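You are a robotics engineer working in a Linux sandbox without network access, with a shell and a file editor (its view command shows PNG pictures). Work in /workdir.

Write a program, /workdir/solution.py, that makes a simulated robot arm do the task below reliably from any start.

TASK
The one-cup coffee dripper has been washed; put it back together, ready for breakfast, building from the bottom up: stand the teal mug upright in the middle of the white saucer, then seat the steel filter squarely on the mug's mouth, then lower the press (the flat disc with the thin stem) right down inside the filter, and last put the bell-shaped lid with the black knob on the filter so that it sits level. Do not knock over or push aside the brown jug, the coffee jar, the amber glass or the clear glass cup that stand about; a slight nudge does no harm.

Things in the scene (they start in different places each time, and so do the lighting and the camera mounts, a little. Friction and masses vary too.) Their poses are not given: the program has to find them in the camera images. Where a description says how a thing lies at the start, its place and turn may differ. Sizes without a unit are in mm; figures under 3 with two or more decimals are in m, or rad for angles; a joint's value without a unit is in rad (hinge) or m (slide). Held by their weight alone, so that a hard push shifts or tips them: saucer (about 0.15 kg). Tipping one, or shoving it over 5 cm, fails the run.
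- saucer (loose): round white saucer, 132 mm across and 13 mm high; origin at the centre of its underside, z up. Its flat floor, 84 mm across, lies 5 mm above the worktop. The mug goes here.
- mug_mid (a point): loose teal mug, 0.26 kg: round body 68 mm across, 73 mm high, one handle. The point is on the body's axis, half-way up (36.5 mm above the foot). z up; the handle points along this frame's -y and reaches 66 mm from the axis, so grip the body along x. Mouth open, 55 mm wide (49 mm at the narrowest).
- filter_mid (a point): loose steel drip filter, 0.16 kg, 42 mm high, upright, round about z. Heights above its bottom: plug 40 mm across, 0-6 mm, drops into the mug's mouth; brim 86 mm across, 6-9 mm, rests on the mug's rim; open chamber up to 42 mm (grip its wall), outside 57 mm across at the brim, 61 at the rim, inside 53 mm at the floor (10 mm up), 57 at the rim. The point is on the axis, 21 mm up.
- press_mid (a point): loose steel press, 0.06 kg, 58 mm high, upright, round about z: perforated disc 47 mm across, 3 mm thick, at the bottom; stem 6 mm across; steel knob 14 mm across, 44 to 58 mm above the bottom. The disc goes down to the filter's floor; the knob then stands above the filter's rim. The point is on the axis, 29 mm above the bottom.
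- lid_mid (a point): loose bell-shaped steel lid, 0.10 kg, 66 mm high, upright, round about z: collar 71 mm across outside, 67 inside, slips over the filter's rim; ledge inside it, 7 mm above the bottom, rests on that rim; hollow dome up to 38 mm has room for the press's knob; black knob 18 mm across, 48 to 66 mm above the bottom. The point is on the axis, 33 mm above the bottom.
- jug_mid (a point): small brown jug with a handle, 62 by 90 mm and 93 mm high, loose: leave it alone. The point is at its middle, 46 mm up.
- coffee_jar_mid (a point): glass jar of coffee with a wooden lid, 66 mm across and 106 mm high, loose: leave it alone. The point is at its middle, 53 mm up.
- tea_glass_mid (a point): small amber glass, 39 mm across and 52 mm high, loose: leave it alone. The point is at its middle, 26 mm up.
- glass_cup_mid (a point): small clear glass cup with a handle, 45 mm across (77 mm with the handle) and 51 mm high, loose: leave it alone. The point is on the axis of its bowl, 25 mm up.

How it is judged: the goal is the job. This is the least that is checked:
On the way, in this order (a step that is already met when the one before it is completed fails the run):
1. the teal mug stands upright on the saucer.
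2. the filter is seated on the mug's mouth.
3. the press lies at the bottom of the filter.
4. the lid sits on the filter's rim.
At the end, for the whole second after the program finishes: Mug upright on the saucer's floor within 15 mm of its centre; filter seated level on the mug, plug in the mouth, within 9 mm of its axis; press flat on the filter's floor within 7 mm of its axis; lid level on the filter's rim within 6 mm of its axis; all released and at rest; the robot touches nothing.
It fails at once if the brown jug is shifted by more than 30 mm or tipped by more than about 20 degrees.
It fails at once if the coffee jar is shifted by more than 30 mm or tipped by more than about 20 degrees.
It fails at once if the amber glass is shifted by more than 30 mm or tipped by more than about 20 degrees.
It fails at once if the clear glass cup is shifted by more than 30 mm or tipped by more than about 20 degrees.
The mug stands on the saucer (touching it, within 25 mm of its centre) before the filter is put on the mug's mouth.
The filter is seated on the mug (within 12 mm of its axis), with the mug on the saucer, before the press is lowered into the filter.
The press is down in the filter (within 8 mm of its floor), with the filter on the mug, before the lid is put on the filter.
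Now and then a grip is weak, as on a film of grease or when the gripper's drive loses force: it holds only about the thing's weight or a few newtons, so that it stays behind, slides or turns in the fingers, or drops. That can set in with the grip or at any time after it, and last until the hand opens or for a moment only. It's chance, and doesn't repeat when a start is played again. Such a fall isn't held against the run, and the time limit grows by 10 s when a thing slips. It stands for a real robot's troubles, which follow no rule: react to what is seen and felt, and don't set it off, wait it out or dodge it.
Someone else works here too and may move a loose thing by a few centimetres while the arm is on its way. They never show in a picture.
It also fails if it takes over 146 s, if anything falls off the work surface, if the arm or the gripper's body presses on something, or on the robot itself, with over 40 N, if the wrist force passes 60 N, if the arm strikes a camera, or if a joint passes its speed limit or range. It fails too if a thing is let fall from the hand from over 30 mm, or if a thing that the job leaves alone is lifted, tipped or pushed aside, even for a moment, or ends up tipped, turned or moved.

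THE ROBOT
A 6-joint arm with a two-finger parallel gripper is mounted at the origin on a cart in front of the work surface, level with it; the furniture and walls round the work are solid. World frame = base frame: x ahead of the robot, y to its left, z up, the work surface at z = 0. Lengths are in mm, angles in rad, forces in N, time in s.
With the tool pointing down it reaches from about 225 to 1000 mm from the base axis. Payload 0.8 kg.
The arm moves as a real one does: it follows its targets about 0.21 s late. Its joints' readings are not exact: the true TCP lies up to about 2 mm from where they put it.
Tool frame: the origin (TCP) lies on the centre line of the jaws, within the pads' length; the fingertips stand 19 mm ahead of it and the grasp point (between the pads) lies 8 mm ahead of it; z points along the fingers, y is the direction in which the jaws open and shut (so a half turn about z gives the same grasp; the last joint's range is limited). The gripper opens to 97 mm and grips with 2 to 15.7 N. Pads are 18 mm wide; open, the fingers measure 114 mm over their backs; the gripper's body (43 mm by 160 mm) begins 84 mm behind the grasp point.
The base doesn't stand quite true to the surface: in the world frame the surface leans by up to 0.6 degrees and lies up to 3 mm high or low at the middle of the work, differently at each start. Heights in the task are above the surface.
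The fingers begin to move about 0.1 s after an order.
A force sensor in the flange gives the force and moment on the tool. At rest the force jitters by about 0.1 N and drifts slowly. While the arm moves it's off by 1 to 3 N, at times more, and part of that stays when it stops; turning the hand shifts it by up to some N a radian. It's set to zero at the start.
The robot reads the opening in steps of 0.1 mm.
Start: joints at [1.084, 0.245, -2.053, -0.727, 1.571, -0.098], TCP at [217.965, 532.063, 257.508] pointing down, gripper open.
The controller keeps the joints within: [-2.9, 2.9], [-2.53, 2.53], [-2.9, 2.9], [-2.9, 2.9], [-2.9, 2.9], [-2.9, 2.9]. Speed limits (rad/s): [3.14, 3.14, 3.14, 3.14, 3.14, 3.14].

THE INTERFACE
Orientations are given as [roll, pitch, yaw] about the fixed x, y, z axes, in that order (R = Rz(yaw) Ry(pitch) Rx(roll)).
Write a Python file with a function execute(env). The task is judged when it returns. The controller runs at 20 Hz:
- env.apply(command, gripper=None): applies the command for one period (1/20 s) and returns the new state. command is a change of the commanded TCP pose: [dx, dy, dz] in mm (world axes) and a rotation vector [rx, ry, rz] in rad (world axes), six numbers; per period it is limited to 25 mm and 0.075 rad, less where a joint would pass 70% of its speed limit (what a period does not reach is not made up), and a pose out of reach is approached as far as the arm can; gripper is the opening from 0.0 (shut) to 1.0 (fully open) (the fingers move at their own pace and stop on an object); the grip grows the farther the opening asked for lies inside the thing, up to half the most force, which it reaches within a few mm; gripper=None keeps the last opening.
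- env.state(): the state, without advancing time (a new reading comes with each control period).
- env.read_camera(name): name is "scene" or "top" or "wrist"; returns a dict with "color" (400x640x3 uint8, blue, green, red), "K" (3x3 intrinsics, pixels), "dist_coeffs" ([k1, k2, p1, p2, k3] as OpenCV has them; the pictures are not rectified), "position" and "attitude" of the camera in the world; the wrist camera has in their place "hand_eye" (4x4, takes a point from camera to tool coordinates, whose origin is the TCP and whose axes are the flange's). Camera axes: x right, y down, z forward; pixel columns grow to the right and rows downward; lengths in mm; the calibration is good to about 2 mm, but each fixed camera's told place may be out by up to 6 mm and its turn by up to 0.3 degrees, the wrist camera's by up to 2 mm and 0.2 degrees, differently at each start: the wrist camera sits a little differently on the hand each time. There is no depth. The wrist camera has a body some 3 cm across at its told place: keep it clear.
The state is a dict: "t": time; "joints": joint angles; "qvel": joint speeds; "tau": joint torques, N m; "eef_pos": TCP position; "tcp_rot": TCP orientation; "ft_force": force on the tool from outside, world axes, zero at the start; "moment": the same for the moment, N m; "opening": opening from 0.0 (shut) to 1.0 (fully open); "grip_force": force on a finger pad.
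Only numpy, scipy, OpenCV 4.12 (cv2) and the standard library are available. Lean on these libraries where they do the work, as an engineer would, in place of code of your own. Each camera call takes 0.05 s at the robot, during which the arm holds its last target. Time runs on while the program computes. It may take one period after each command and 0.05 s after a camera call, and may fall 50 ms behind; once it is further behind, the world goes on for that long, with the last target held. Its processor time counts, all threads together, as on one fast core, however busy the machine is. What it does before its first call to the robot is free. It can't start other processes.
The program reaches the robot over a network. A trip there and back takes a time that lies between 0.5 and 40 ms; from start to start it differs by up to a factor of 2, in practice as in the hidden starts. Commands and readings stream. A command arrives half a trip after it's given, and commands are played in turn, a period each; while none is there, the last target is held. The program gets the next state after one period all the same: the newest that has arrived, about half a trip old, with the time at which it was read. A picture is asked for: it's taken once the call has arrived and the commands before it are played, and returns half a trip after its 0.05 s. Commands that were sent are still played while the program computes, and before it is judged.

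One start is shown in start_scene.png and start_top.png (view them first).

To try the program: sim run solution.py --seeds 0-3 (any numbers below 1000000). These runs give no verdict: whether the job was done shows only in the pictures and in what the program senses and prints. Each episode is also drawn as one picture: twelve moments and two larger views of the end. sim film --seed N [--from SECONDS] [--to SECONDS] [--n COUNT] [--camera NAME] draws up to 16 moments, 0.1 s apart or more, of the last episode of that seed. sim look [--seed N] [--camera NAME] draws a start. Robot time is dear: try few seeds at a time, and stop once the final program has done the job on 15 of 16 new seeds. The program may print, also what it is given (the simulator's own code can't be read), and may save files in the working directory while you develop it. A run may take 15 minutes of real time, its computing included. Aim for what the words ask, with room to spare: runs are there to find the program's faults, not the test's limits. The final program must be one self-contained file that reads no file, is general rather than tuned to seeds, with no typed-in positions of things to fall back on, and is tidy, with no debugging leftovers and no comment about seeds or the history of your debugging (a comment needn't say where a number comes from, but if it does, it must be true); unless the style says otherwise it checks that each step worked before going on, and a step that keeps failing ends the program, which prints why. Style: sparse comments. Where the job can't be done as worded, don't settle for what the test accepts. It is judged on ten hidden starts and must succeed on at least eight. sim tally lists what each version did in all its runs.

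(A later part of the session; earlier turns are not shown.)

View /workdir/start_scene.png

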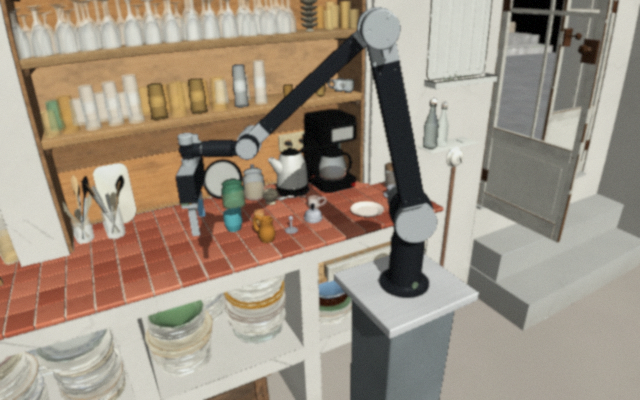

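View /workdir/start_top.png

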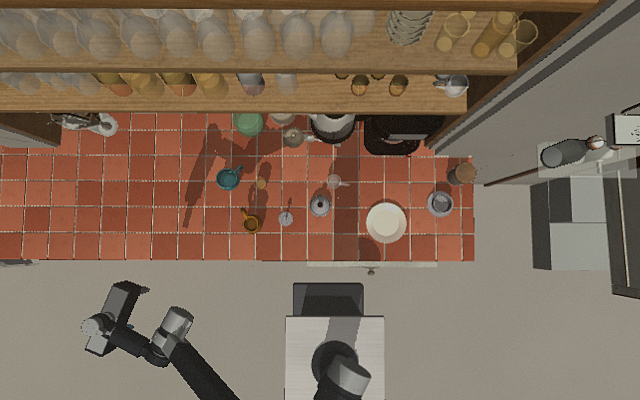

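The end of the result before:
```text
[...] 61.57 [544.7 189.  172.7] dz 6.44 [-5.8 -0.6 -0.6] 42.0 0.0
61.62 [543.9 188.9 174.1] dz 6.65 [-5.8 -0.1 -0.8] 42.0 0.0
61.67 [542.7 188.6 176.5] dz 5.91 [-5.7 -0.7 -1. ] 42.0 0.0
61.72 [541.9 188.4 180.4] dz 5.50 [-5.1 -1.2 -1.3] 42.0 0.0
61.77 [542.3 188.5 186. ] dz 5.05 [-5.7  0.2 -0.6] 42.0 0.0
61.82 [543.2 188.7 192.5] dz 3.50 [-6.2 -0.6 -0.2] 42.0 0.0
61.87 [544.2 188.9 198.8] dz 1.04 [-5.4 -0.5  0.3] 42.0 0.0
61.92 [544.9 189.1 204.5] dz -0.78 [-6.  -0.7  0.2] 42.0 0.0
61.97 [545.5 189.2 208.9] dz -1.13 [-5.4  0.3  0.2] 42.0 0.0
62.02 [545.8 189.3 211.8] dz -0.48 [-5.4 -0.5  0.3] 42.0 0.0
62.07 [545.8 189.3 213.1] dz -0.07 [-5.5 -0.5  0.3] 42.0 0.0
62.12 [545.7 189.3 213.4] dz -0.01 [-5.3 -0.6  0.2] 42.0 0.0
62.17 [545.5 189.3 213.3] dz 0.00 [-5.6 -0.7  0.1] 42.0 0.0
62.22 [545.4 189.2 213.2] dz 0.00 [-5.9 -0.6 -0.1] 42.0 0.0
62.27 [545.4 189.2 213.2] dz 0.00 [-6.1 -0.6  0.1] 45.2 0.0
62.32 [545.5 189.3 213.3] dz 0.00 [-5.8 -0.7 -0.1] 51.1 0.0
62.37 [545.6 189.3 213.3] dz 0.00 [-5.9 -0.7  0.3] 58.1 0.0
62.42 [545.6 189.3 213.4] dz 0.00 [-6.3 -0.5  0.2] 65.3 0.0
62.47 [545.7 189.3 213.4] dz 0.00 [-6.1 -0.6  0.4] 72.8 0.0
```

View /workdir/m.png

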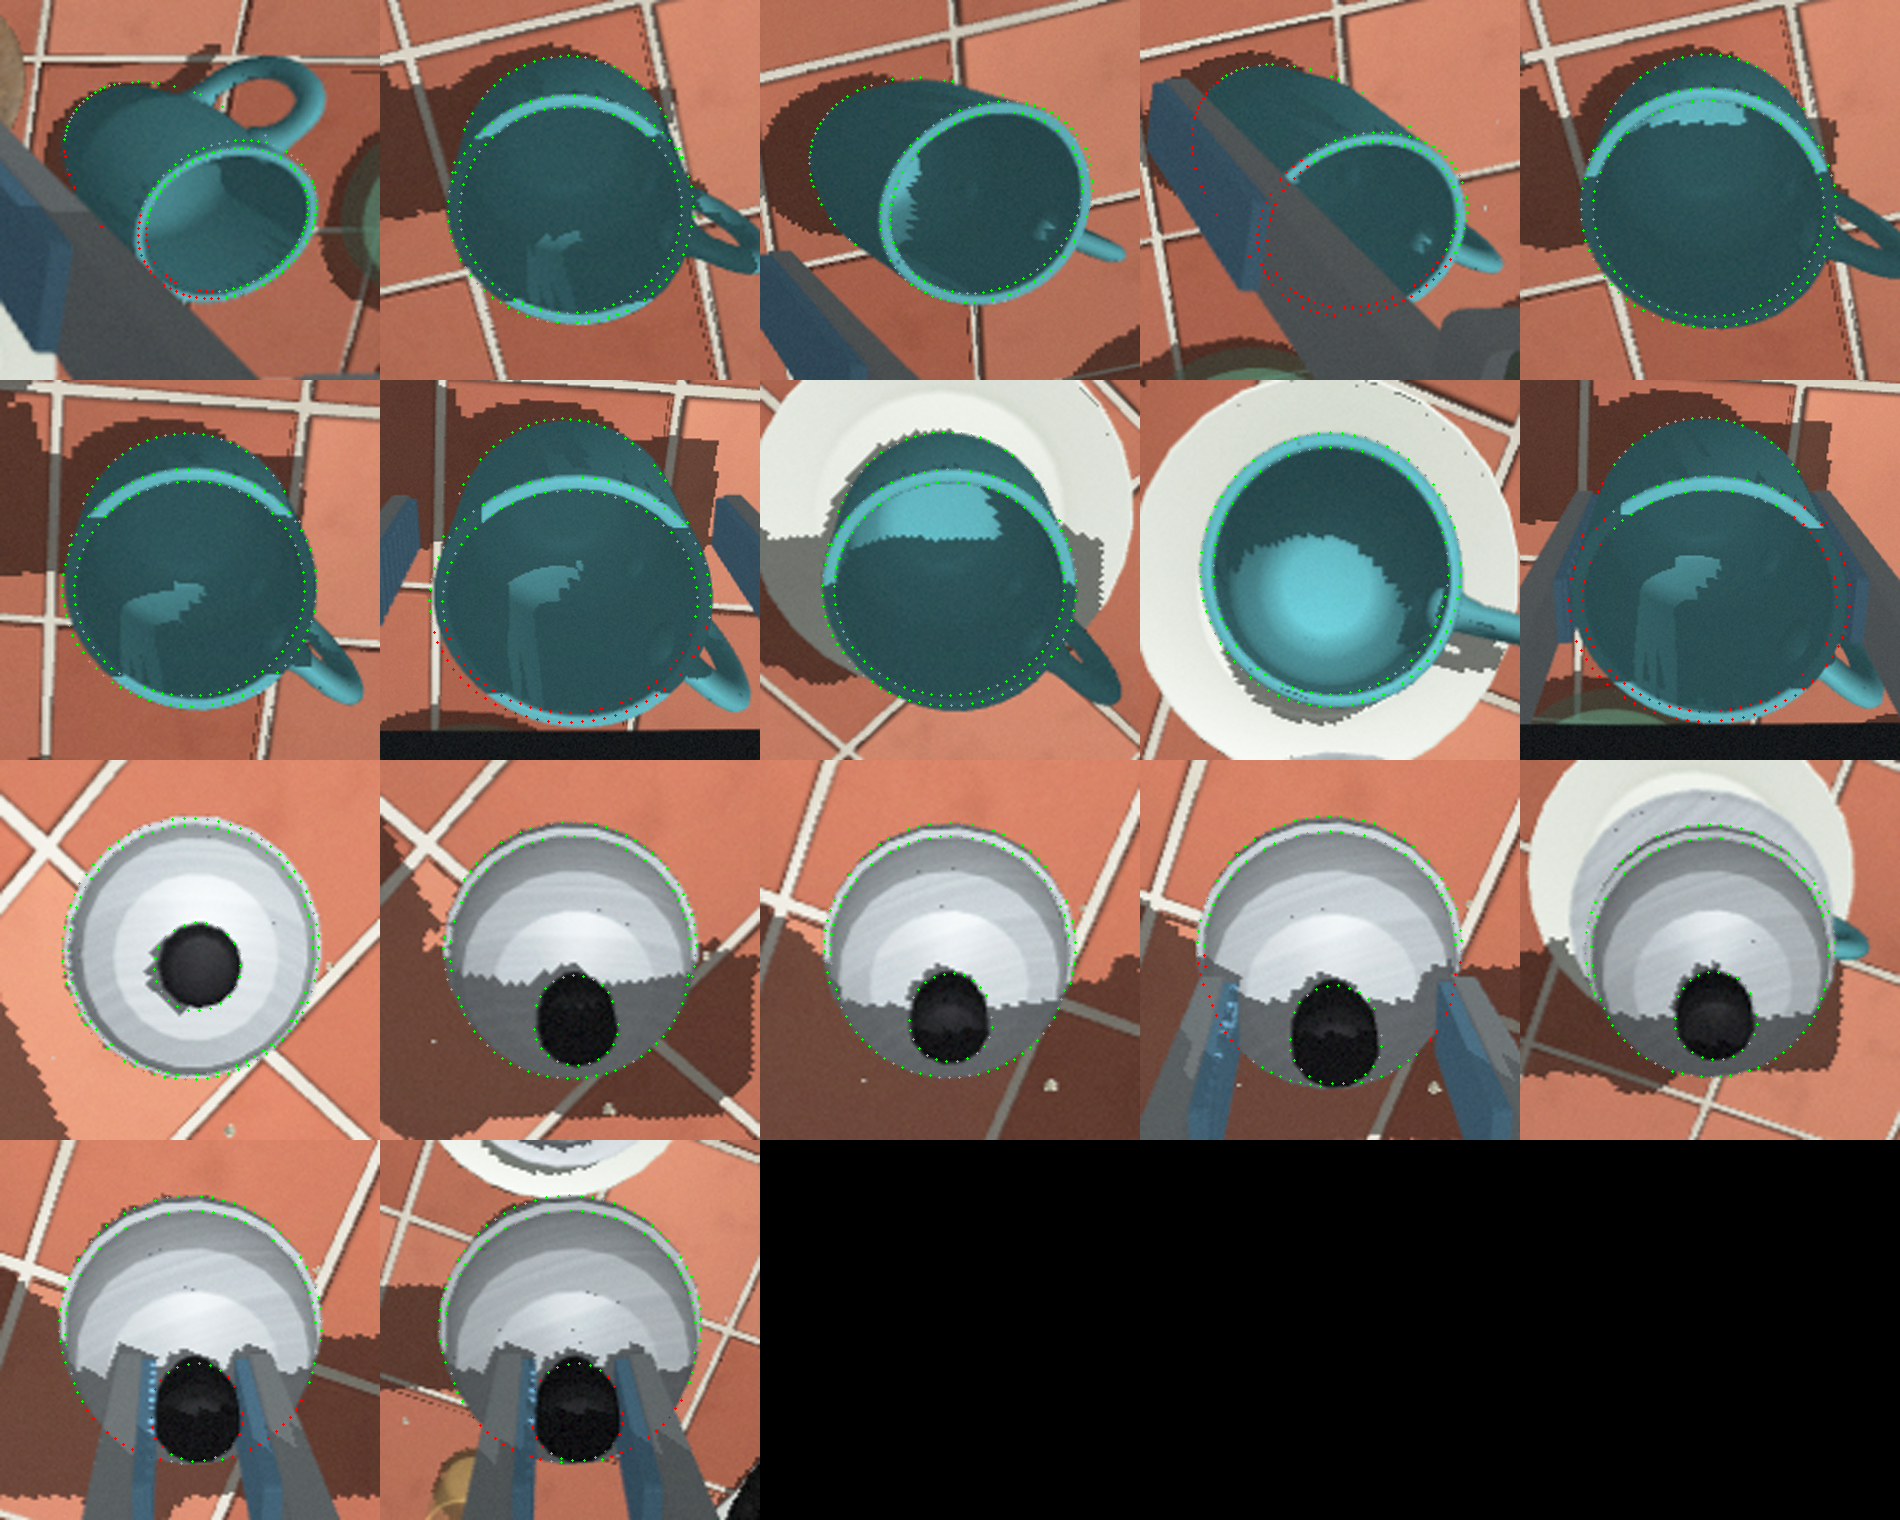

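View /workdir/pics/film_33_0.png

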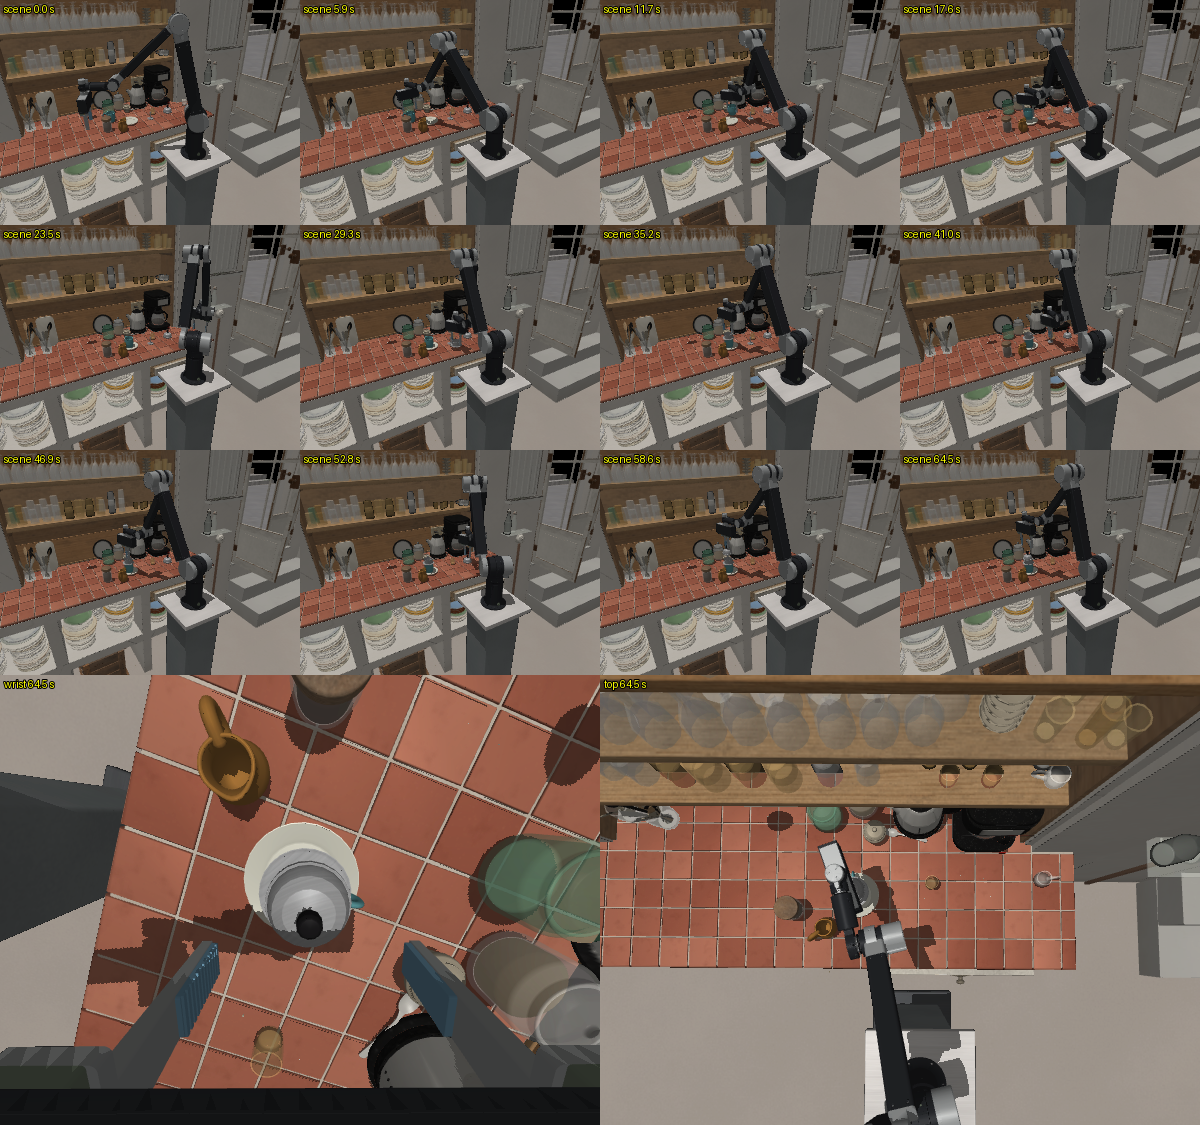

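```bash
cd /workdir; python3 - <<'E'
s=open('part_vision.py').read()
def rep(a,b):
    global s
    assert s.count(a)==1,(s.count(a),a); s=s.replace(a,b)
rep('''(((26, 0), (28.5, 6), (30.5, 12), (32, 18), (33.3, 24), (34, 32), (34, 44), (33.5, 60),
                  (32.4, 72.5)),), ((32.4, 72.5), (29.3, 72.5))),''','''(((25, 0), (27.9, 6), (30.1, 12), (31.7, 18), (33.1, 26), (33.8, 36), (33.6, 46), (33.2, 58),
                  (32.4, 72.6)),), ((32.4, 72.6), (29.3, 72.6))),''')
rep('''(((35.5, 0), (35.5, 9)), ((33, 9), (29, 24), (20, 34)), ((6, 48), (9, 53), (9, 61), (6, 66)))),''',
'''(((35.5, 0), (35.5, 9)), ((33.6, 11.4), (30.9, 25.4)), ((6, 46), (9.1, 53), (9.2, 61), (6, 66)))),''')
a=s.index('def outline(');b=s.index('@dataclass\nclass Fit')
s=s[:a]+'''def outline(kind, eye):
    """Edge points of a thing seen from an eye in its own frame, their tangents, and which are on its silhouette."""
    normals = unit(np.linspace(0, 2 * np.pi, 72, endpoint=False))
    shapes = []
    for rings in kind.solids + tuple((rim,) for rim in kind.rims):
        r, h = np.array(rings, float).T
        scale = eye[2] / (eye[2] - h)
        centres = np.outer(1 - scale, eye[:2])
        reach = normals @ centres.T + r * scale
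        j = reach.argmax(1)
        cast = centres[j] + (r * scale)[j, None] * normals
        shapes.append((np.c_[r[j, None] * normals, h[j]], cast, reach.max(1), r.max()))
    hulls = np.array([shape[2] for shape in shapes[:len(kind.solids)]])
    rows = []
    for i, (points, cast, _, radius) in enumerate(shapes):
        outside = ((cast @ normals.T)[:, None] - hulls).max(2) > -0.3
        keep = outside[:, i + 1:].all(1) & (np.arange(len(normals)) % (1 if radius > 15 else 2) == 0)
        rows.append(np.c_[points, -normals[:, 1], normals[:, 0], np.zeros(len(normals)), outside.all(1)][keep])
    rows = np.vstack(rows)
    return rows[:, :3], rows[:, 3:6], rows[:, 6] > 0


'''+s[b:]
rep('''    points, tangents = outline(kind''','''    points, tangents, outer = outline(kind''')
rep('''np.linalg.norm(along, axis=1, keepdims=True)
''','''np.linalg.norm(along, axis=1, keepdims=True), outer
''')
rep("points, _, normals = project","points, _, normals, _ = project")
rep("points, uv, normals = project","points, uv, normals, outer = project")
rep('''    support = (seen * np.sqrt(strength) * (abs(error) < 0.9)).sum() / max(seen.sum(), 0.4 * len(seen))
''','''    counts = np.where(outer, 1, 0.3)  # inner edges fade in shadow
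    on_edge = np.sqrt(strength) * np.clip(2 - abs(error) / 0.75, 0, 1)
    support = (counts * seen * on_edge).sum() / max((counts * seen).sum(), 0.4 * counts.sum())
''')
rep('''def fit_outline(view, name, guess, reach, rise=0, lean=0.004):
    kind = KINDS[name]
''','''def fit_outline(view, kind, guess, reach, rise=0, lean=0.004):
''')
rep('''    view.hide(tcp + box((-22, 18), (-90, 90), (-76, -62)) @ axes.T)
''','''        view.hide(tcp + box((-14, 14), (side * (half - 2), side * 90), (-76, -62)) @ axes.T)
    view.hide(tcp + box((0, 21), (-90, 90), (-90, -84)) @ axes.T)
''')
rep('''COUNTER_X, COUNTER_Y =''','''PRESS_KNOB = Kind(7, 58, (0, 0), (7, 58), KINDS["press"].solids[1:])

COUNTER_X, COUNTER_Y =''')
open('part_vision.py','w').write(s)

s=open('part_robot.py').read()
s=s.replace('fit_outline(view, name,','fit_outline(view, KINDS[name],').replace('fit_outline(arm.wrist_view(), name,','fit_outline(arm.wrist_view(), KINDS[name],').replace('fit_outline(view, step.name,','fit_outline(view, KINDS[step.name],').replace('fit_outline(view, step.onto,','fit_outline(view, KINDS[step.onto],')
rep("ramp = int(np.clip(speed / 40, 3, 8)) | 1","ramp = 3 if speed < 25 else 7 if speed < 250 else 9")
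rep("np.arange(-(ramp // 2), times","np.arange(-(ramp // 2) - 1, times")
rep("track += 1.8 *","track += 1.6 *")
rep('''    def tare(self):
        forces = []
        for _ in range(4):
            self.tick()
            forces.append(self.state["ft_force"][2])
        self.zero = np.mean(forces)
''','''    def tare(self):
        """Once at rest, zero the force and take up the difference between the target and the hand."""
        self.settle()
        wanted, forces = self.pose.copy(), []
        for _ in range(3):
            self.tick()
            forces.append(self.state["ft_force"][2])
        self.zero = np.mean(forces)
        self.pose[:3] = self.position
        self.tick(wanted)
''')
rep('''    def settle(self, speed=5):
        for _ in range(30):''','''    def settle(self, speed=5):
        self.tick()
        for _ in range(30):''')
rep('''        arm.move(fit.position + (0, 0, step.tcp), 30)
        arm.settle()
''','''        arm.move(fit.position + (0, 0, step.tcp), 20)
''')
rep('''arm.pose[3], step)
            arm.settle()
''','''arm.pose[3], step)
''')
rep('''        fit = fit_outline(arm.wrist_view(), step.name, seat, 14, lean=0.03)''','''        fit = fit_outline(arm.wrist_view(), PRESS_KNOB if step.name == "press" else KINDS[step.name], seat, 14, lean=0.03)''')
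rep('''        if fit.support > GOOD_FIT:
            self.where[step.name] = fit.position
''','''        if fit.support > GOOD_FIT and step.name != "press":
            self.where[step.name] = fit.position
''')
open('part_robot.py','w').write(s)
s=open('hooks.py').read()
rep('''def fit_outline(view,name,guess,reach,*a,**k):
    f=_fo(view,name,guess,reach,*a,**k);''','''def fit_outline(view,kind,guess,reach,*a,**k):
    name=([n for n in KINDS if KINDS[n] is kind]+['knob'])[0]
    f=_fo(view,kind,guess,reach,*a,**k);''')
open('hooks.py','w').write(s)
s=open('show.py').read()
rep("_,uv,_=project_outline(v,KINDS[n]","_,uv,_,_=project_outline(v,KINDS.get(n,PRESS_KNOB)")
open('show.py','w').write(s)
E
python3 mk.py
cat > refit.py <<'E'
from show import *
np.set_printoptions(precision=1,suppress=True)
for n in sys.argv[1:]:
  L=load(n)
  for i,F in enumerate(L['fits']):
    v=wrist_view(*L['shots'][F[0]][1:]) if F[7]!=16 else view(L,F)
    k=KINDS.get(F[1],PRESS_KNOB);f=fit_outline(v,k,F[2],F[7],*F[8],**F[9]);g=fit_outline(v,k,F[2]+(26,14,0),10,*F[8],**F[9])
    print(i,F[1],F[7],f.position,f.position-F[3],'%.2f was %.2f false %.2f tilt %.2f'%(f.support,F[5],g.support,f.tilt))
E
python3 refit.py 0; time sim run dev.py --seeds 1-4
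```

```text
0 mug 20 [628.6 304.    0.9] [-0.2  0.2  0.3] 0.69 was 0.67 false 0.27 tilt 0.00
1 mug 60 [628.6 304.    0.9] [-0.2  0.2  0.3] 0.69 was 0.67 false 0.27 tilt 0.00
2 mug 20 [628.6 304.7   0.7] [-0.2 -0.   0.1] 0.75 was 0.67 false 0.28 tilt 0.00
3 mug 60 [628.6 304.7   0.7] [-0.2 -0.   0.1] 0.75 was 0.67 false 0.28 tilt 0.00
4 mug 10 [628.4 305.2   1.6] [-0.1 -0.  -0.3] 0.66 was 0.73 false 0.27 tilt 0.00
5 mug 6 [628.8 305.7  17.4] [ 0.6 -0.5 -5.4] 0.64 was 0.62 false 0.38 tilt 0.00
6 mug 6 [600.1 137.3  30.8] [ 1.4  0.6 -4.6] 0.66 was 0.62 false 0.21 tilt 0.02
7 saucer 16 [543.9 186.8   2.4] [ 0.  0. -0.] 0.95 was 0.95 false 0.17 tilt 0.00
8 mug 6 [597.  134.9  33.2] [ 1.3  0.8 -3.9] 0.66 was 0.61 false 0.23 tilt 0.02
9 saucer 16 [544.  186.9   2.4] [-0. -0. -0.] 0.94 was 0.94 false 0.11 tilt 0.00
10 mug 14 [544.6 187.8   6.3] [-0.5  0.7 -0. ] 0.67 was 0.64 false 0.13 tilt 0.01
11 filter 20 [ 375.  -351.5   -0.5] [ 0. -0.  0.] 0.88 was 0.78 false 0.22 tilt 0.00
12 filter 10 [ 375.1 -351.1    0.2] [0. 0. 0.] 0.84 was 0.70 false 0.15 tilt 0.00
13 filter 6 [ 375.4 -350.2   16.2] [-0. -0. -0.] 0.83 was 0.73 false 0.24 tilt 0.01
14 filter 6 [573.4 109.5  96. ] [ 0.1  0.  -1.9] 0.86 was 0.58 false 0.26 tilt 0.01
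15 mug 16 [544.3 187.4   6.4] [ 0.  -0.  -0.1] 0.81 was 0.76 false 0.24 tilt 0.00
16 filter 14 [546.1 187.8  73.6] [ 0. -0.  0.] 0.87 was 0.82 false 0.16 tilt 0.02
17 press 20 [514.4  19.6  -0.2] [-0.  -0.   0.1] 0.94 was 0.88 false 0.39 tilt 0.00
18 press 10 [514.7  19.7   0.8] [-0. -0. -0.] 0.96 was 0.90 false 0.35 tilt 0.00
19 press 6 [514.4  19.8  18. ] [ 0.  -0.  -0.2] 0.96 was 0.94 false 0.26 tilt 0.01
20 press 6 [568.7 127.3 135.2] [ 0.  -0.  -0.1] 0.98 was 0.95 false 0.31 tilt 0.00
21 filter 16 [545.9 188.6  73.6] [-0.  0. -0.] 0.72 was 0.71 false 0.26 tilt 0.00
22 press 14 [542.5 192.9  84.2] [-0.  -0.  -0.2] 0.54 was 0.52 false 0.34 tilt 0.02
23 lid 20 [ 550.9 -158.1    0.3] [ 0.1 -0.6 -2.5] 0.94 was 0.73 false 0.19 tilt 0.00
24 lid 10 [ 550.9 -157.8    1.6] [ 0.2 -0.3 -1.2] 0.96 was 0.79 false 0.24 tilt 0.00
25 lid 6 [ 550.5 -156.9   16.5] [ 0.3 -0.4 -2.2] 0.93 was 0.85 false 0.25 tilt 0.00
26 lid 6 [572.1 117.  153.8] [ 0.3 -0.3 -1.4] 0.93 was 0.82 false 0.31 tilt 0.01
27 filter 16 [546.1 188.8  73. ] [-0.  0.  0.] 0.73 was 0.72 false 0.30 tilt 0.00
28 lid 14 [547.7 189.  108.7] [ 0.4 -0.6 -4.4] 0.88 was 0.72 false 0.25 tilt 0.01
seed 1: ran (72.99 s, 0.71 s of it while the program computed)
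  peaks (forces smoothed over 0.04 s; joint_speed as a share of its limit): {'wrist_N': 8.19, 'joint_speed': 0.41}
  printed:
      2.9 #0 mug r20 [425.2 493.3  -4.8] d [ 2.2 -9.7 -4.8] sup 0.76 tilt 0.00 open 97.0 yaw 1.1
      5.0 #1 mug r20 [427.7 495.8   0.2] d [2.5 2.5 5. ] sup 0.84 tilt 0.00 open 97.0 yaw 0.0
      7.7 #2 mug r10 [427.3 495.6   0.1] d [-0.4 -0.2 -0.1] sup 0.60 tilt 0.00 open 97.0 yaw 0.0
      9.7 #3 mug r6 [425.  499.1  14. ] d [-2.   3.9 -0.1] sup 0.77 tilt 0.05 open 66.6 yaw 0.0
      14.7 #4 mug r6 [ 476.8 -114.8   58.1] d [-1.4  4.9  0.7] sup 0.75 tilt 0.06 open 66.6 yaw 0.1
      14.7 #5 saucer r16 [ 556.3 -121.2   -1.5] d [  4.8 -10.2  -1.5] sup 0.98 tilt 0.00 open 66.6 yaw 0.1
    mug seat error -0.069055338831717
      20.6 #6 mug r14 [ 557.4 -121.6    3.7] d [ 1.1 -0.4  0.1] sup 0.84 tilt 0.06 open 97.0 yaw 0.1
    mug check [ 1.1 -0.4  0.1] 0.8415500409876845 0.05934864572258521
      23.0 #7 filter r20 [492.1 383.5  -1.8] d [ 5.  -6.5 -1.8] sup 0.91 tilt 0.00 open 97.0 yaw 0.1
      25.8 #8 filter r10 [492.  383.5  -0.9] d [-0.1  0.   0.9] sup 0.88 tilt 0.00 open 88.0 yaw 0.1
      27.7 #9 filter r6 [491.2 384.4  16.4] d [-0.9  1.1  1.5] sup 0.88 tilt 0.05 open 59.9 yaw 0.1
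      32.8 #10 filter r6 [ 473.7 -129.4   94.1] d [-0.8  1.1  1.4] sup 0.89 tilt 0.05 open 59.9 yaw 0.1
      32.8 #11 mug r16 [ 559.2 -125.6    2.3] d [ 1.8 -4.  -1.4] sup 0.78 tilt 0.00 open 59.9 yaw 0.1
    filter seat error 1.0073068597894235
      38.3 #12 filter r14 [ 561.1 -126.    69.7] d [ 1.9 -0.4  0.4] sup 0.90 tilt 0.01 open 97.0 yaw 0.1
    filter check [ 1.9 -0.4  0.4] 0.8959557945738083 0.009204518784870839
      40.3 #13 press r20 [431.5 191.9  -3.1] d [ 4.  -7.6 -3.1] sup 0.93 tilt 0.00 open 97.0 yaw 0.1
      43.2 #14 press r10 [431.3 192.   -2.2] d [-0.2  0.2  0.8] sup 0.96 tilt 0.00 open 40.0 yaw 0.1
      45.0 #15 press r6 [430.7 192.7  15.3] d [-0.4  1.   1.8] sup 0.94 tilt 0.01 open 13.7 yaw 0.1
      48.4 #16 press r6 [ 497.6 -131.1  130.2] d [-0.1  1.1  2. ] sup 0.95 tilt 0.01 open 13.7 yaw 0.1
      48.4 #17 filter r16 [ 561.8 -126.4   69.5] d [ 0.7 -0.3 -0.2] sup 0.86 tilt 0.00 open 13.7 yaw 0.1
    press seat error -0.5308881905746148
      55.4 #18 knob r14 [ 569.1 -124.7   73.8] d [ 7.3  1.7 -5.7] sup 0.56 tilt 0.00 open 94.9 yaw 0.1
    press check [ 7.3  1.7 -5.7] 0.5649421836973892 0.002127610523078825
      58.0 #19 lid r20 [437.4 -42.7  -0.8] d [ 2.3 -8.4 -0.8] sup 0.93 tilt 0.00 open 97.0 yaw 0.1
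      60.9 #20 lid r10 [437.4 -42.4   0.3] d [0.  0.3 1. ] sup 0.96 tilt 0.00 open 44.0 yaw -0.0
      62.8 #21 lid r6 [436.4 -41.2  17.5] d [0.2 1.2 1.8] sup 0.89 tilt 0.01 open 17.7 yaw -0.0
      64.9 #22 lid r6 [ 486. -123.  157.] d [0.6 1.1 1.7] sup 0.90 tilt 0.01 open 17.7 yaw -0.0
      64.9 #23 filter r16 [ 562.3 -126.4   69.3] d [ 0.5 -0.1 -0.2] sup 0.86 tilt 0.00 open 17.7 yaw -0.0
    lid seat error 1.5093457243552564
      70.9 #24 lid r14 [ 563.1 -126.7  104.6] d [ 0.7 -0.2  0.3] sup 0.90 tilt 0.01 open 95.8 yaw -0.0
    lid check [ 0.7 -0.2  0.3] 0.9009985698976068 0.007612116093980312
    log 1 end 71.6833
seed 2: ran (96.54 s, 1.09 s of it while the program computed)
  peaks (forces smoothed over 0.04 s; joint_speed as a share of its limit): {'wrist_N': 10.69, 'joint_speed': 0.41}; upsets: ['mug was moved 19 mm at 3.5 s']
  printed:
      4.5 #0 mug r20 [ 482.2 -394.9   -5.4] d [ 11.9 -12.9  -5.4] sup 0.78 tilt 0.00 open 97.0 yaw 0.7
      5.4 #1 mug r20 [ 482.  -394.7   -6.5] d [-0.1  0.2 -1.2] sup 0.78 tilt 0.00 open 97.0 yaw 0.7
      7.4 #2 mug r20 [ 482.9 -393.9   -3.1] d [0.8 0.8 3.4] sup 0.80 tilt 0.00 open 97.0 yaw -0.3
      10.1 #3 mug r10 [ 485.4 -394.1   -2. ] d [ 2.5 -0.2  1. ] sup 0.62 tilt 0.00 open 97.0 yaw -0.3
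      12.0 #4 mug r6 [ 487.3 -391.6   14.7] d [0.8 1.6 0.9] sup 0.67 tilt 0.03 open 67.2 yaw -0.3
      17.4 #5 mug r6 [515.7  87.2  30.5] d [-0.3  1.9  1. ] sup 0.70 tilt 0.03 open 67.2 yaw 0.5
      17.4 #6 saucer r16 [571.7 117.7  -1.6] d [-6.9 -4.1 -1.6] sup 0.95 tilt 0.00 open 67.2 yaw 0.5
    mug seat error 3.5226399082778883
      23.3 #7 mug r6 [513.1  73.5  99.3] d [-0.8  1.3  0.7] sup 0.70 tilt 0.03 open 67.2 yaw 0.7
      23.3 #8 saucer r16 [572.3 117.3  -2. ] d [ 0.6 -0.3 -0.5] sup 1.00 tilt 0.00 open 67.2 yaw 0.7
    mug seat error 3.775999340206539
      30.3 #9 mug r6 [512.7  73.2  99. ] d [-0.9  1.4  0.8] sup 0.69 tilt 0.03 open 67.2 yaw 0.7
      30.3 #10 saucer r16 [572.3 117.4  -2. ] d [0.1 0.  0. ] sup 1.00 tilt 0.00 open 67.2 yaw 0.7
    mug seat error 3.7437888674258915
      36.2 #11 mug r14 [570.9 113.5   1.9] d [-1.4 -3.9 -1.1] sup 0.80 tilt 0.01 open 97.0 yaw 0.7
    mug check [-1.4 -3.9 -1.1] 0.8012902921165889 0.012774443263700998
      39.3 #12 filter r20 [ 548.2 -137.6   -3.6] d [-5.7 -3.8 -3.6] sup 0.92 tilt 0.00 open 97.0 yaw 0.6
      42.0 #13 filter r10 [ 548.  -137.4   -3.1] d [-0.2  0.2  0.5] sup 0.95 tilt 0.00 open 88.0 yaw 0.6
      43.8 #14 filter r6 [ 547.9 -138.    15.9] d [ 0.1 -0.2  1.2] sup 0.64 tilt 0.01 open 61.3 yaw 0.6
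      47.3 #15 filter r6 [500.   71.8 112.9] d [ 0.1 -0.2  1.2] sup 0.68 tilt 0.01 open 61.3 yaw 0.5
      47.3 #16 mug r16 [570.6 113.2   0.6] d [-0.3 -0.2 -1.3] sup 0.76 tilt 0.00 open 61.3 yaw 0.5
    filter seat error 5.027963780389356
      52.9 #17 filter r6 [499.3  72.  109.9] d [ 0.1 -0.3  1.2] sup 0.63 tilt 0.01 open 61.3 yaw 0.5
      52.9 #18 mug r16 [570.7 113.1   0.7] d [ 0.  -0.1  0.1] sup 0.75 tilt 0.00 open 61.3 yaw 0.5
    filter seat error 4.925364352480756
      58.5 #19 filter r6 [499.3  72.  109.8] d [ 0.1 -0.3  1.2] sup 0.62 tilt 0.01 open 61.3 yaw 0.5
      58.5 #20 mug r16 [570.7 113.1   0.7] d [-0. -0.  0.] sup 0.74 tilt 0.00 open 61.3 yaw 0.5
    filter seat error 4.913227951855376
      63.7 #21 filter r14 [572.4 112.9  69.5] d [ 1.7 -0.2  1.7] sup 0.93 tilt 0.01 open 97.0 yaw 0.5
    filter check [ 1.7 -0.2  1.7] 0.9253724051083971 0.012661255304870328
      65.8 #22 press r20 [464.7 161.6  -3.3] d [-5.1 -2.9 -3.3] sup 0.98 tilt 0.00 open 97.0 yaw 0.1
      68.7 #23 press r10 [464.3 161.9  -2.5] d [-0.4  0.2  0.8] sup 0.98 tilt 0.00 open 40.0 yaw 0.1
      70.6 #24 press r6 [463.9 159.5  14.8] d [-0.8 -0.5 -0.1] sup 0.97 tilt 0.01 open 13.7 yaw 0.1
      72.8 #25 press r6 [509.  104.9 129.2] d [-0.4 -0.4 -0.4] sup 0.95 tilt 0.00 open 13.7 yaw 0.1
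      72.8 #26 filter r16 [572.2 113.3  68.9] d [-0.1  0.4 -0.6] sup 0.77 tilt 0.00 open 13.7 yaw 0.1
    press seat error 0.19489568483007247
      79.5 #27 knob r14 [572.5 114.   79.1] d [0.3 0.7 0.3] sup 0.62 tilt 0.00 open 94.9 yaw 0.1
    press check [0.3 0.7 0.3] 0.6236701345015953 0.00014741784604649054
      81.3 #28 lid r20 [473.5 346.7  -0. ] d [-5.9 -3.  -0. ] sup 0.95 tilt 0.00 open 97.0 yaw 0.1
      83.7 #29 lid r10 [473.4 346.8   0.8] d [-0.1  0.   0.8] sup 0.92 tilt 0.00 open 44.0 yaw 0.1
      85.6 #30 lid r6 [471.9 345.6  16.6] d [-0.1 -0.3  0.6] sup 0.94 tilt 0.00 open 17.7 yaw 0.1
      88.5 #31 lid r6 [496.5 105.7 155.1] d [ 0.3 -0.2  0.9] sup 0.94 tilt 0.00 open 17.7 yaw 0.1
      88.5 #32 filter r16 [572.6 113.2  69. ] d [ 0.4 -0.1  0.1] sup 0.79 tilt 0.00 open 17.7 yaw 0.1
    lid seat error 1.8070278109175035
      94.4 #33 lid r14 [573.6 112.8 104.4] d [ 0.9 -0.4  0.5] sup 0.84 tilt 0.02 open 95.8 yaw 0.1
    lid check [ 0.9 -0.4  0.5] 0.835822160918415 0.0172571793061401
    log 4 end 95.2417
seed 3: ran (74.76 s, 1.07 s of it while the program computed)
  peaks (forces smoothed over 0.04 s; joint_speed as a share of its limit): {'wrist_N': 11.78, 'joint_speed': 0.39}; upsets: ['mug was moved 25 mm at 1.7 s']
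  printed:
      3.0 #0 mug r20 [410.1 179.3  -5. ] d [-12.1  21.2  -5. ] sup 0.35 tilt 0.00 open 97.0 yaw 1.2
      3.0 #1 mug r60 [409.8 183.2  -2.7] d [-12.5  25.1  -2.7] sup 0.87 tilt 0.00 open 97.0 yaw 1.2
      4.8 #2 mug r20 [408.9 182.9  -3.6] d [-0.9 -0.4 -1. ] sup 0.81 tilt 0.00 open 97.0 yaw 0.5
      7.5 #3 mug r10 [408.2 182.6  -4.3] d [-0.6 -0.2 -0.6] sup 0.71 tilt 0.00 open 97.0 yaw 0.5
      9.4 #4 mug r6 [408.4 181.9  11.3] d [ 0.6 -0.5 -0.2] sup 0.67 tilt 0.02 open 66.6 yaw 0.5
      12.7 #5 mug r6 [ 411.5 -152.5   28.3] d [ 0.   0.  -1.1] sup 0.69 tilt 0.03 open 66.6 yaw 0.5
      12.7 #6 saucer r16 [ 478.1 -114.4   -3.8] d [ 1.2  4.2 -3.8] sup 0.99 tilt 0.00 open 66.6 yaw 0.5
    mug seat error 0.08944886561842225
      18.2 #7 mug r14 [ 478.4 -115.     1.8] d [ 0.3 -0.6  0.6] sup 0.81 tilt 0.02 open 97.0 yaw 0.5
    mug check [ 0.3 -0.6  0.6] 0.8119090824548773 0.016009698060998466
      20.6 #8 filter r20 [416.2 393.5  -3. ] d [ 1.2  3.5 -3. ] sup 0.84 tilt 0.00 open 97.0 yaw 0.4
      23.2 #9 filter r10 [416.  393.3  -2.6] d [-0.3 -0.2  0.4] sup 0.82 tilt 0.00 open 88.0 yaw 0.4
      25.1 #10 filter r6 [415.  392.7  13.7] d [-0.4 -0.4  0.8] sup 0.86 tilt 0.03 open 61.1 yaw 0.4
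      29.2 #11 filter r6 [ 399.7 -143.4   91.7] d [-0.5 -0.4  0.9] sup 0.81 tilt 0.03 open 61.1 yaw 0.4
      29.2 #12 mug r16 [ 479.5 -116.4    2.4] d [ 1.  -1.4  0.7] sup 0.69 tilt 0.00 open 61.1 yaw 0.4
      29.2 #13 mug r60 [ 478.7 -116.    -2.8] d [ 0.3 -1.  -4.6] sup 0.78 tilt 0.00 open 61.1 yaw 0.4
    filter seat error 3.878909992187161
      34.6 #14 filter r6 [ 401.1 -144.6   86.4] d [-0.4 -0.4  0.2] sup 0.80 tilt 0.01 open 61.1 yaw 0.3
      34.6 #15 mug r16 [ 478.6 -115.8   -1.2] d [-0.1  0.2  1.6] sup 0.75 tilt 0.00 open 61.1 yaw 0.3
    filter seat error 1.589923223227899
      40.1 #16 filter r14 [ 480.2 -116.1   68.1] d [ 1.5 -0.3  2.3] sup 0.84 tilt 0.03 open 97.0 yaw 0.3
    filter check [ 1.5 -0.3  2.3] 0.8371595728536495 0.02539572522930777
      42.0 #17 press r20 [574.3 -32.7  -3.5] d [-0.2  2.  -3.5] sup 0.95 tilt 0.00 open 97.0 yaw 0.3
      44.8 #18 press r10 [574.1 -32.8  -3.5] d [-0.1 -0.1 -0. ] sup 0.91 tilt 0.00 open 40.0 yaw 0.3
      46.7 #19 press r6 [573.4 -32.7  12.4] d [-0.2 -0.2  0.6] sup 0.95 tilt 0.01 open 13.7 yaw 0.3
      50.7 #20 press r6 [ 419.6 -138.3  126.3] d [-0.2 -0.2  0.5] sup 0.96 tilt 0.01 open 13.7 yaw 0.3
      50.7 #21 filter r16 [ 480.7 -116.3   67. ] d [ 0.5 -0.2 -1.1] sup 0.70 tilt 0.00 open 13.7 yaw 0.3
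    press seat error -0.23349247864970835
      57.5 #22 knob r14 [ 484.5 -129.2   80.6] d [  3.8 -12.9   3.6] sup 0.42 tilt 0.00 open 94.9 yaw 0.3
    press check [  3.8 -12.9   3.6] 0.42485345747692466 0.0006388108456070425
      59.6 #23 lid r20 [452.4  37.3  -2.9] d [ 2.7  4.7 -2.9] sup 0.91 tilt 0.00 open 97.0 yaw 0.3
      62.0 #24 lid r10 [452.   37.2  -2.4] d [-0.4 -0.   0.6] sup 0.83 tilt 0.00 open 44.0 yaw 0.4
      63.9 #25 lid r6 [450.9  37.1  14.1] d [-0.2 -0.3  1. ] sup 0.89 tilt 0.01 open 17.7 yaw 0.4
      66.7 #26 lid r6 [ 409.5 -142.4  151.1] d [ 0.1 -0.3  0.8] sup 0.86 tilt 0.00 open 17.7 yaw 0.3
      66.7 #27 filter r16 [ 480.7 -116.5   66.6] d [-0.  -0.2 -0.5] sup 0.63 tilt 0.00 open 17.7 yaw 0.3
      66.7 #28 filter r60 [ 480.7 -116.5   66.5] d [-0.  -0.2 -0.5] sup 0.63 tilt 0.00 open 17.7 yaw 0.3
    lid seat error 2.1961697055428715
      72.7 #29 lid r14 [ 481.9 -116.6  102.7] d [ 1.2 -0.2  1.2] sup 0.69 tilt 0.02 open 95.9 yaw 0.3
    lid check [ 1.2 -0.2  1.2] 0.6947081221609329 0.02270262281123468
    log 2 end 73.4583
seed 4: ran (74.58 s, 0.73 s of it while the program computed)
  peaks (forces smoothed over 0.04 s; joint_speed as a share of its limit): {'wrist_N': 9.04, 'joint_speed': 0.41}
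  printed:
      3.8 #0 mug r20 [ 482.3 -145.1   -0.5] d [ 6.3 -2.6 -0.5] sup 0.76 tilt 0.00 open 97.0 yaw 1.1
      5.6 #1 mug r20 [ 483.1 -145.3    1.9] d [ 0.7 -0.1  2.4] sup 0.86 tilt 0.00 open 97.0 yaw -0.0
      8.3 #2 mug r10 [ 483.  -145.4    2. ] d [-0.  -0.1  0.2] sup 0.60 tilt 0.00 open 97.0 yaw -0.0
      10.2 #3 mug r6 [ 481.8 -144.4   17.8] d [-0.5  0.3  0.5] sup 0.57 tilt 0.02 open 66.7 yaw -0.0
      14.2 #4 mug r6 [419.7 174.   30. ] d [-0.7 -0.3  0.2] sup 0.66 tilt 0.02 open 66.7 yaw 0.1
      14.2 #5 saucer r16 [498.5 176.9   0.2] d [ 6.4 -4.5  0.2] sup 1.00 tilt 0.00 open 66.7 yaw 0.1
    mug seat error 1.1319787255317664
      20.7 #6 mug r14 [499.  181.2   5.6] d [0.6 4.3 0.4] sup 0.88 tilt 0.06 open 97.0 yaw 0.1
    mug check [0.6 4.3 0.4] 0.8787308447614545 0.05699133665733809
      23.7 #7 filter r20 [ 421.2 -268.6    1. ] d [ 6.  -5.9  1. ] sup 0.94 tilt 0.00 open 97.0 yaw 0.1
      26.3 #8 filter r10 [ 421.2 -268.2    1.8] d [-0.   0.3  0.8] sup 0.93 tilt 0.00 open 88.0 yaw 0.2
      28.2 #9 filter r6 [ 420.3 -268.5   17.8] d [-0.2 -0.3  0.5] sup 0.94 tilt 0.01 open 60.4 yaw 0.2
      31.9 #10 filter r6 [418.  160.6  95.2] d [-0.1 -0.3  0.5] sup 0.94 tilt 0.01 open 60.4 yaw 0.2
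      31.9 #11 mug r16 [499.7 177.4   2.8] d [ 0.7 -3.8 -2.8] sup 0.74 tilt 0.00 open 60.4 yaw 0.2
    filter seat error 1.5719829937659853
      37.5 #12 filter r14 [501.2 177.5  71.3] d [1.5 0.1 1.5] sup 0.91 tilt 0.01 open 97.0 yaw 0.2
    filter check [1.5 0.1 1.5] 0.9077829586160259 0.01264976903076669
      39.7 #13 press r20 [580.9 -62.3  -2.8] d [ 6.4 -2.7 -2.8] sup 0.95 tilt 0.00 open 97.0 yaw 0.2
      42.6 #14 press r10 [580.7 -62.4  -2.3] d [-0.2 -0.1  0.6] sup 0.97 tilt 0.00 open 40.0 yaw 0.3
      44.5 #15 press r6 [580.5 -62.6  15.4] d [ 0.1 -0.   2.1] sup 0.97 tilt 0.01 open 13.5 yaw 0.3
      48.1 #16 press r6 [441.7 153.6 131.1] d [ 0.1 -0.2  1.7] sup 0.93 tilt 0.01 open 13.5 yaw 0.4
      48.1 #17 filter r16 [502.  177.7  71.3] d [ 0.8  0.1 -0. ] sup 0.72 tilt 0.00 open 13.5 yaw 0.4
    press seat error -1.363600776782846
      55.0 #18 knob r14 [500.9 176.9  72.4] d [-1.1 -0.8 -8.9] sup 0.80 tilt 0.00 open 94.9 yaw 0.4
    press check [-1.1 -0.8 -8.9] 0.796238757994409 0.002890151443580643
      58.0 #19 lid r20 [494.6 406.2  -0.8] d [ 5.  -0.7 -0.8] sup 0.97 tilt 0.00 open 97.0 yaw 0.4
      60.6 #20 lid r10 [494.6 406.3   0.1] d [0.  0.1 1. ] sup 0.98 tilt 0.00 open 44.0 yaw 0.4
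      62.4 #21 lid r6 [494.1 405.6  17. ] d [ 0.1 -0.   1.5] sup 0.90 tilt 0.00 open 17.7 yaw 0.4
      66.2 #22 lid r6 [431.3 149.9 157.2] d [ 0.  -0.   1.6] sup 0.87 tilt 0.01 open 17.7 yaw 0.4
      66.2 #23 filter r16 [502.2 177.5  70.9] d [ 0.2 -0.2 -0.4] sup 0.70 tilt 0.00 open 17.7 yaw 0.4
      66.2 #24 filter r60 [502.2 177.5  70.9] d [ 0.2 -0.2 -0.4] sup 0.70 tilt 0.00 open 17.7 yaw 0.4
    lid seat error 1.4751582671322012
      72.5 #25 lid r14 [503.6 177.5 106.4] d [ 1.4 -0.   0.5] sup 0.93 tilt 0.01 open 95.9 yaw 0.4
    lid check [ 1.4 -0.   0.5] 0.9311485918636233 0.011131730206024199
    log 3 end 73.275
seed 1 drawn, picture: /workdir/pics/film_37_1.png
seed 2 drawn, picture: /workdir/pics/film_37_2.png
seed 3 drawn, picture: /workdir/pics/film_37_3.png
seed 4 drawn, picture: /workdir/pics/film_37_4.png
4 run

real	5m27.519s
user	0m0.061s
sys	0m0.009s
```

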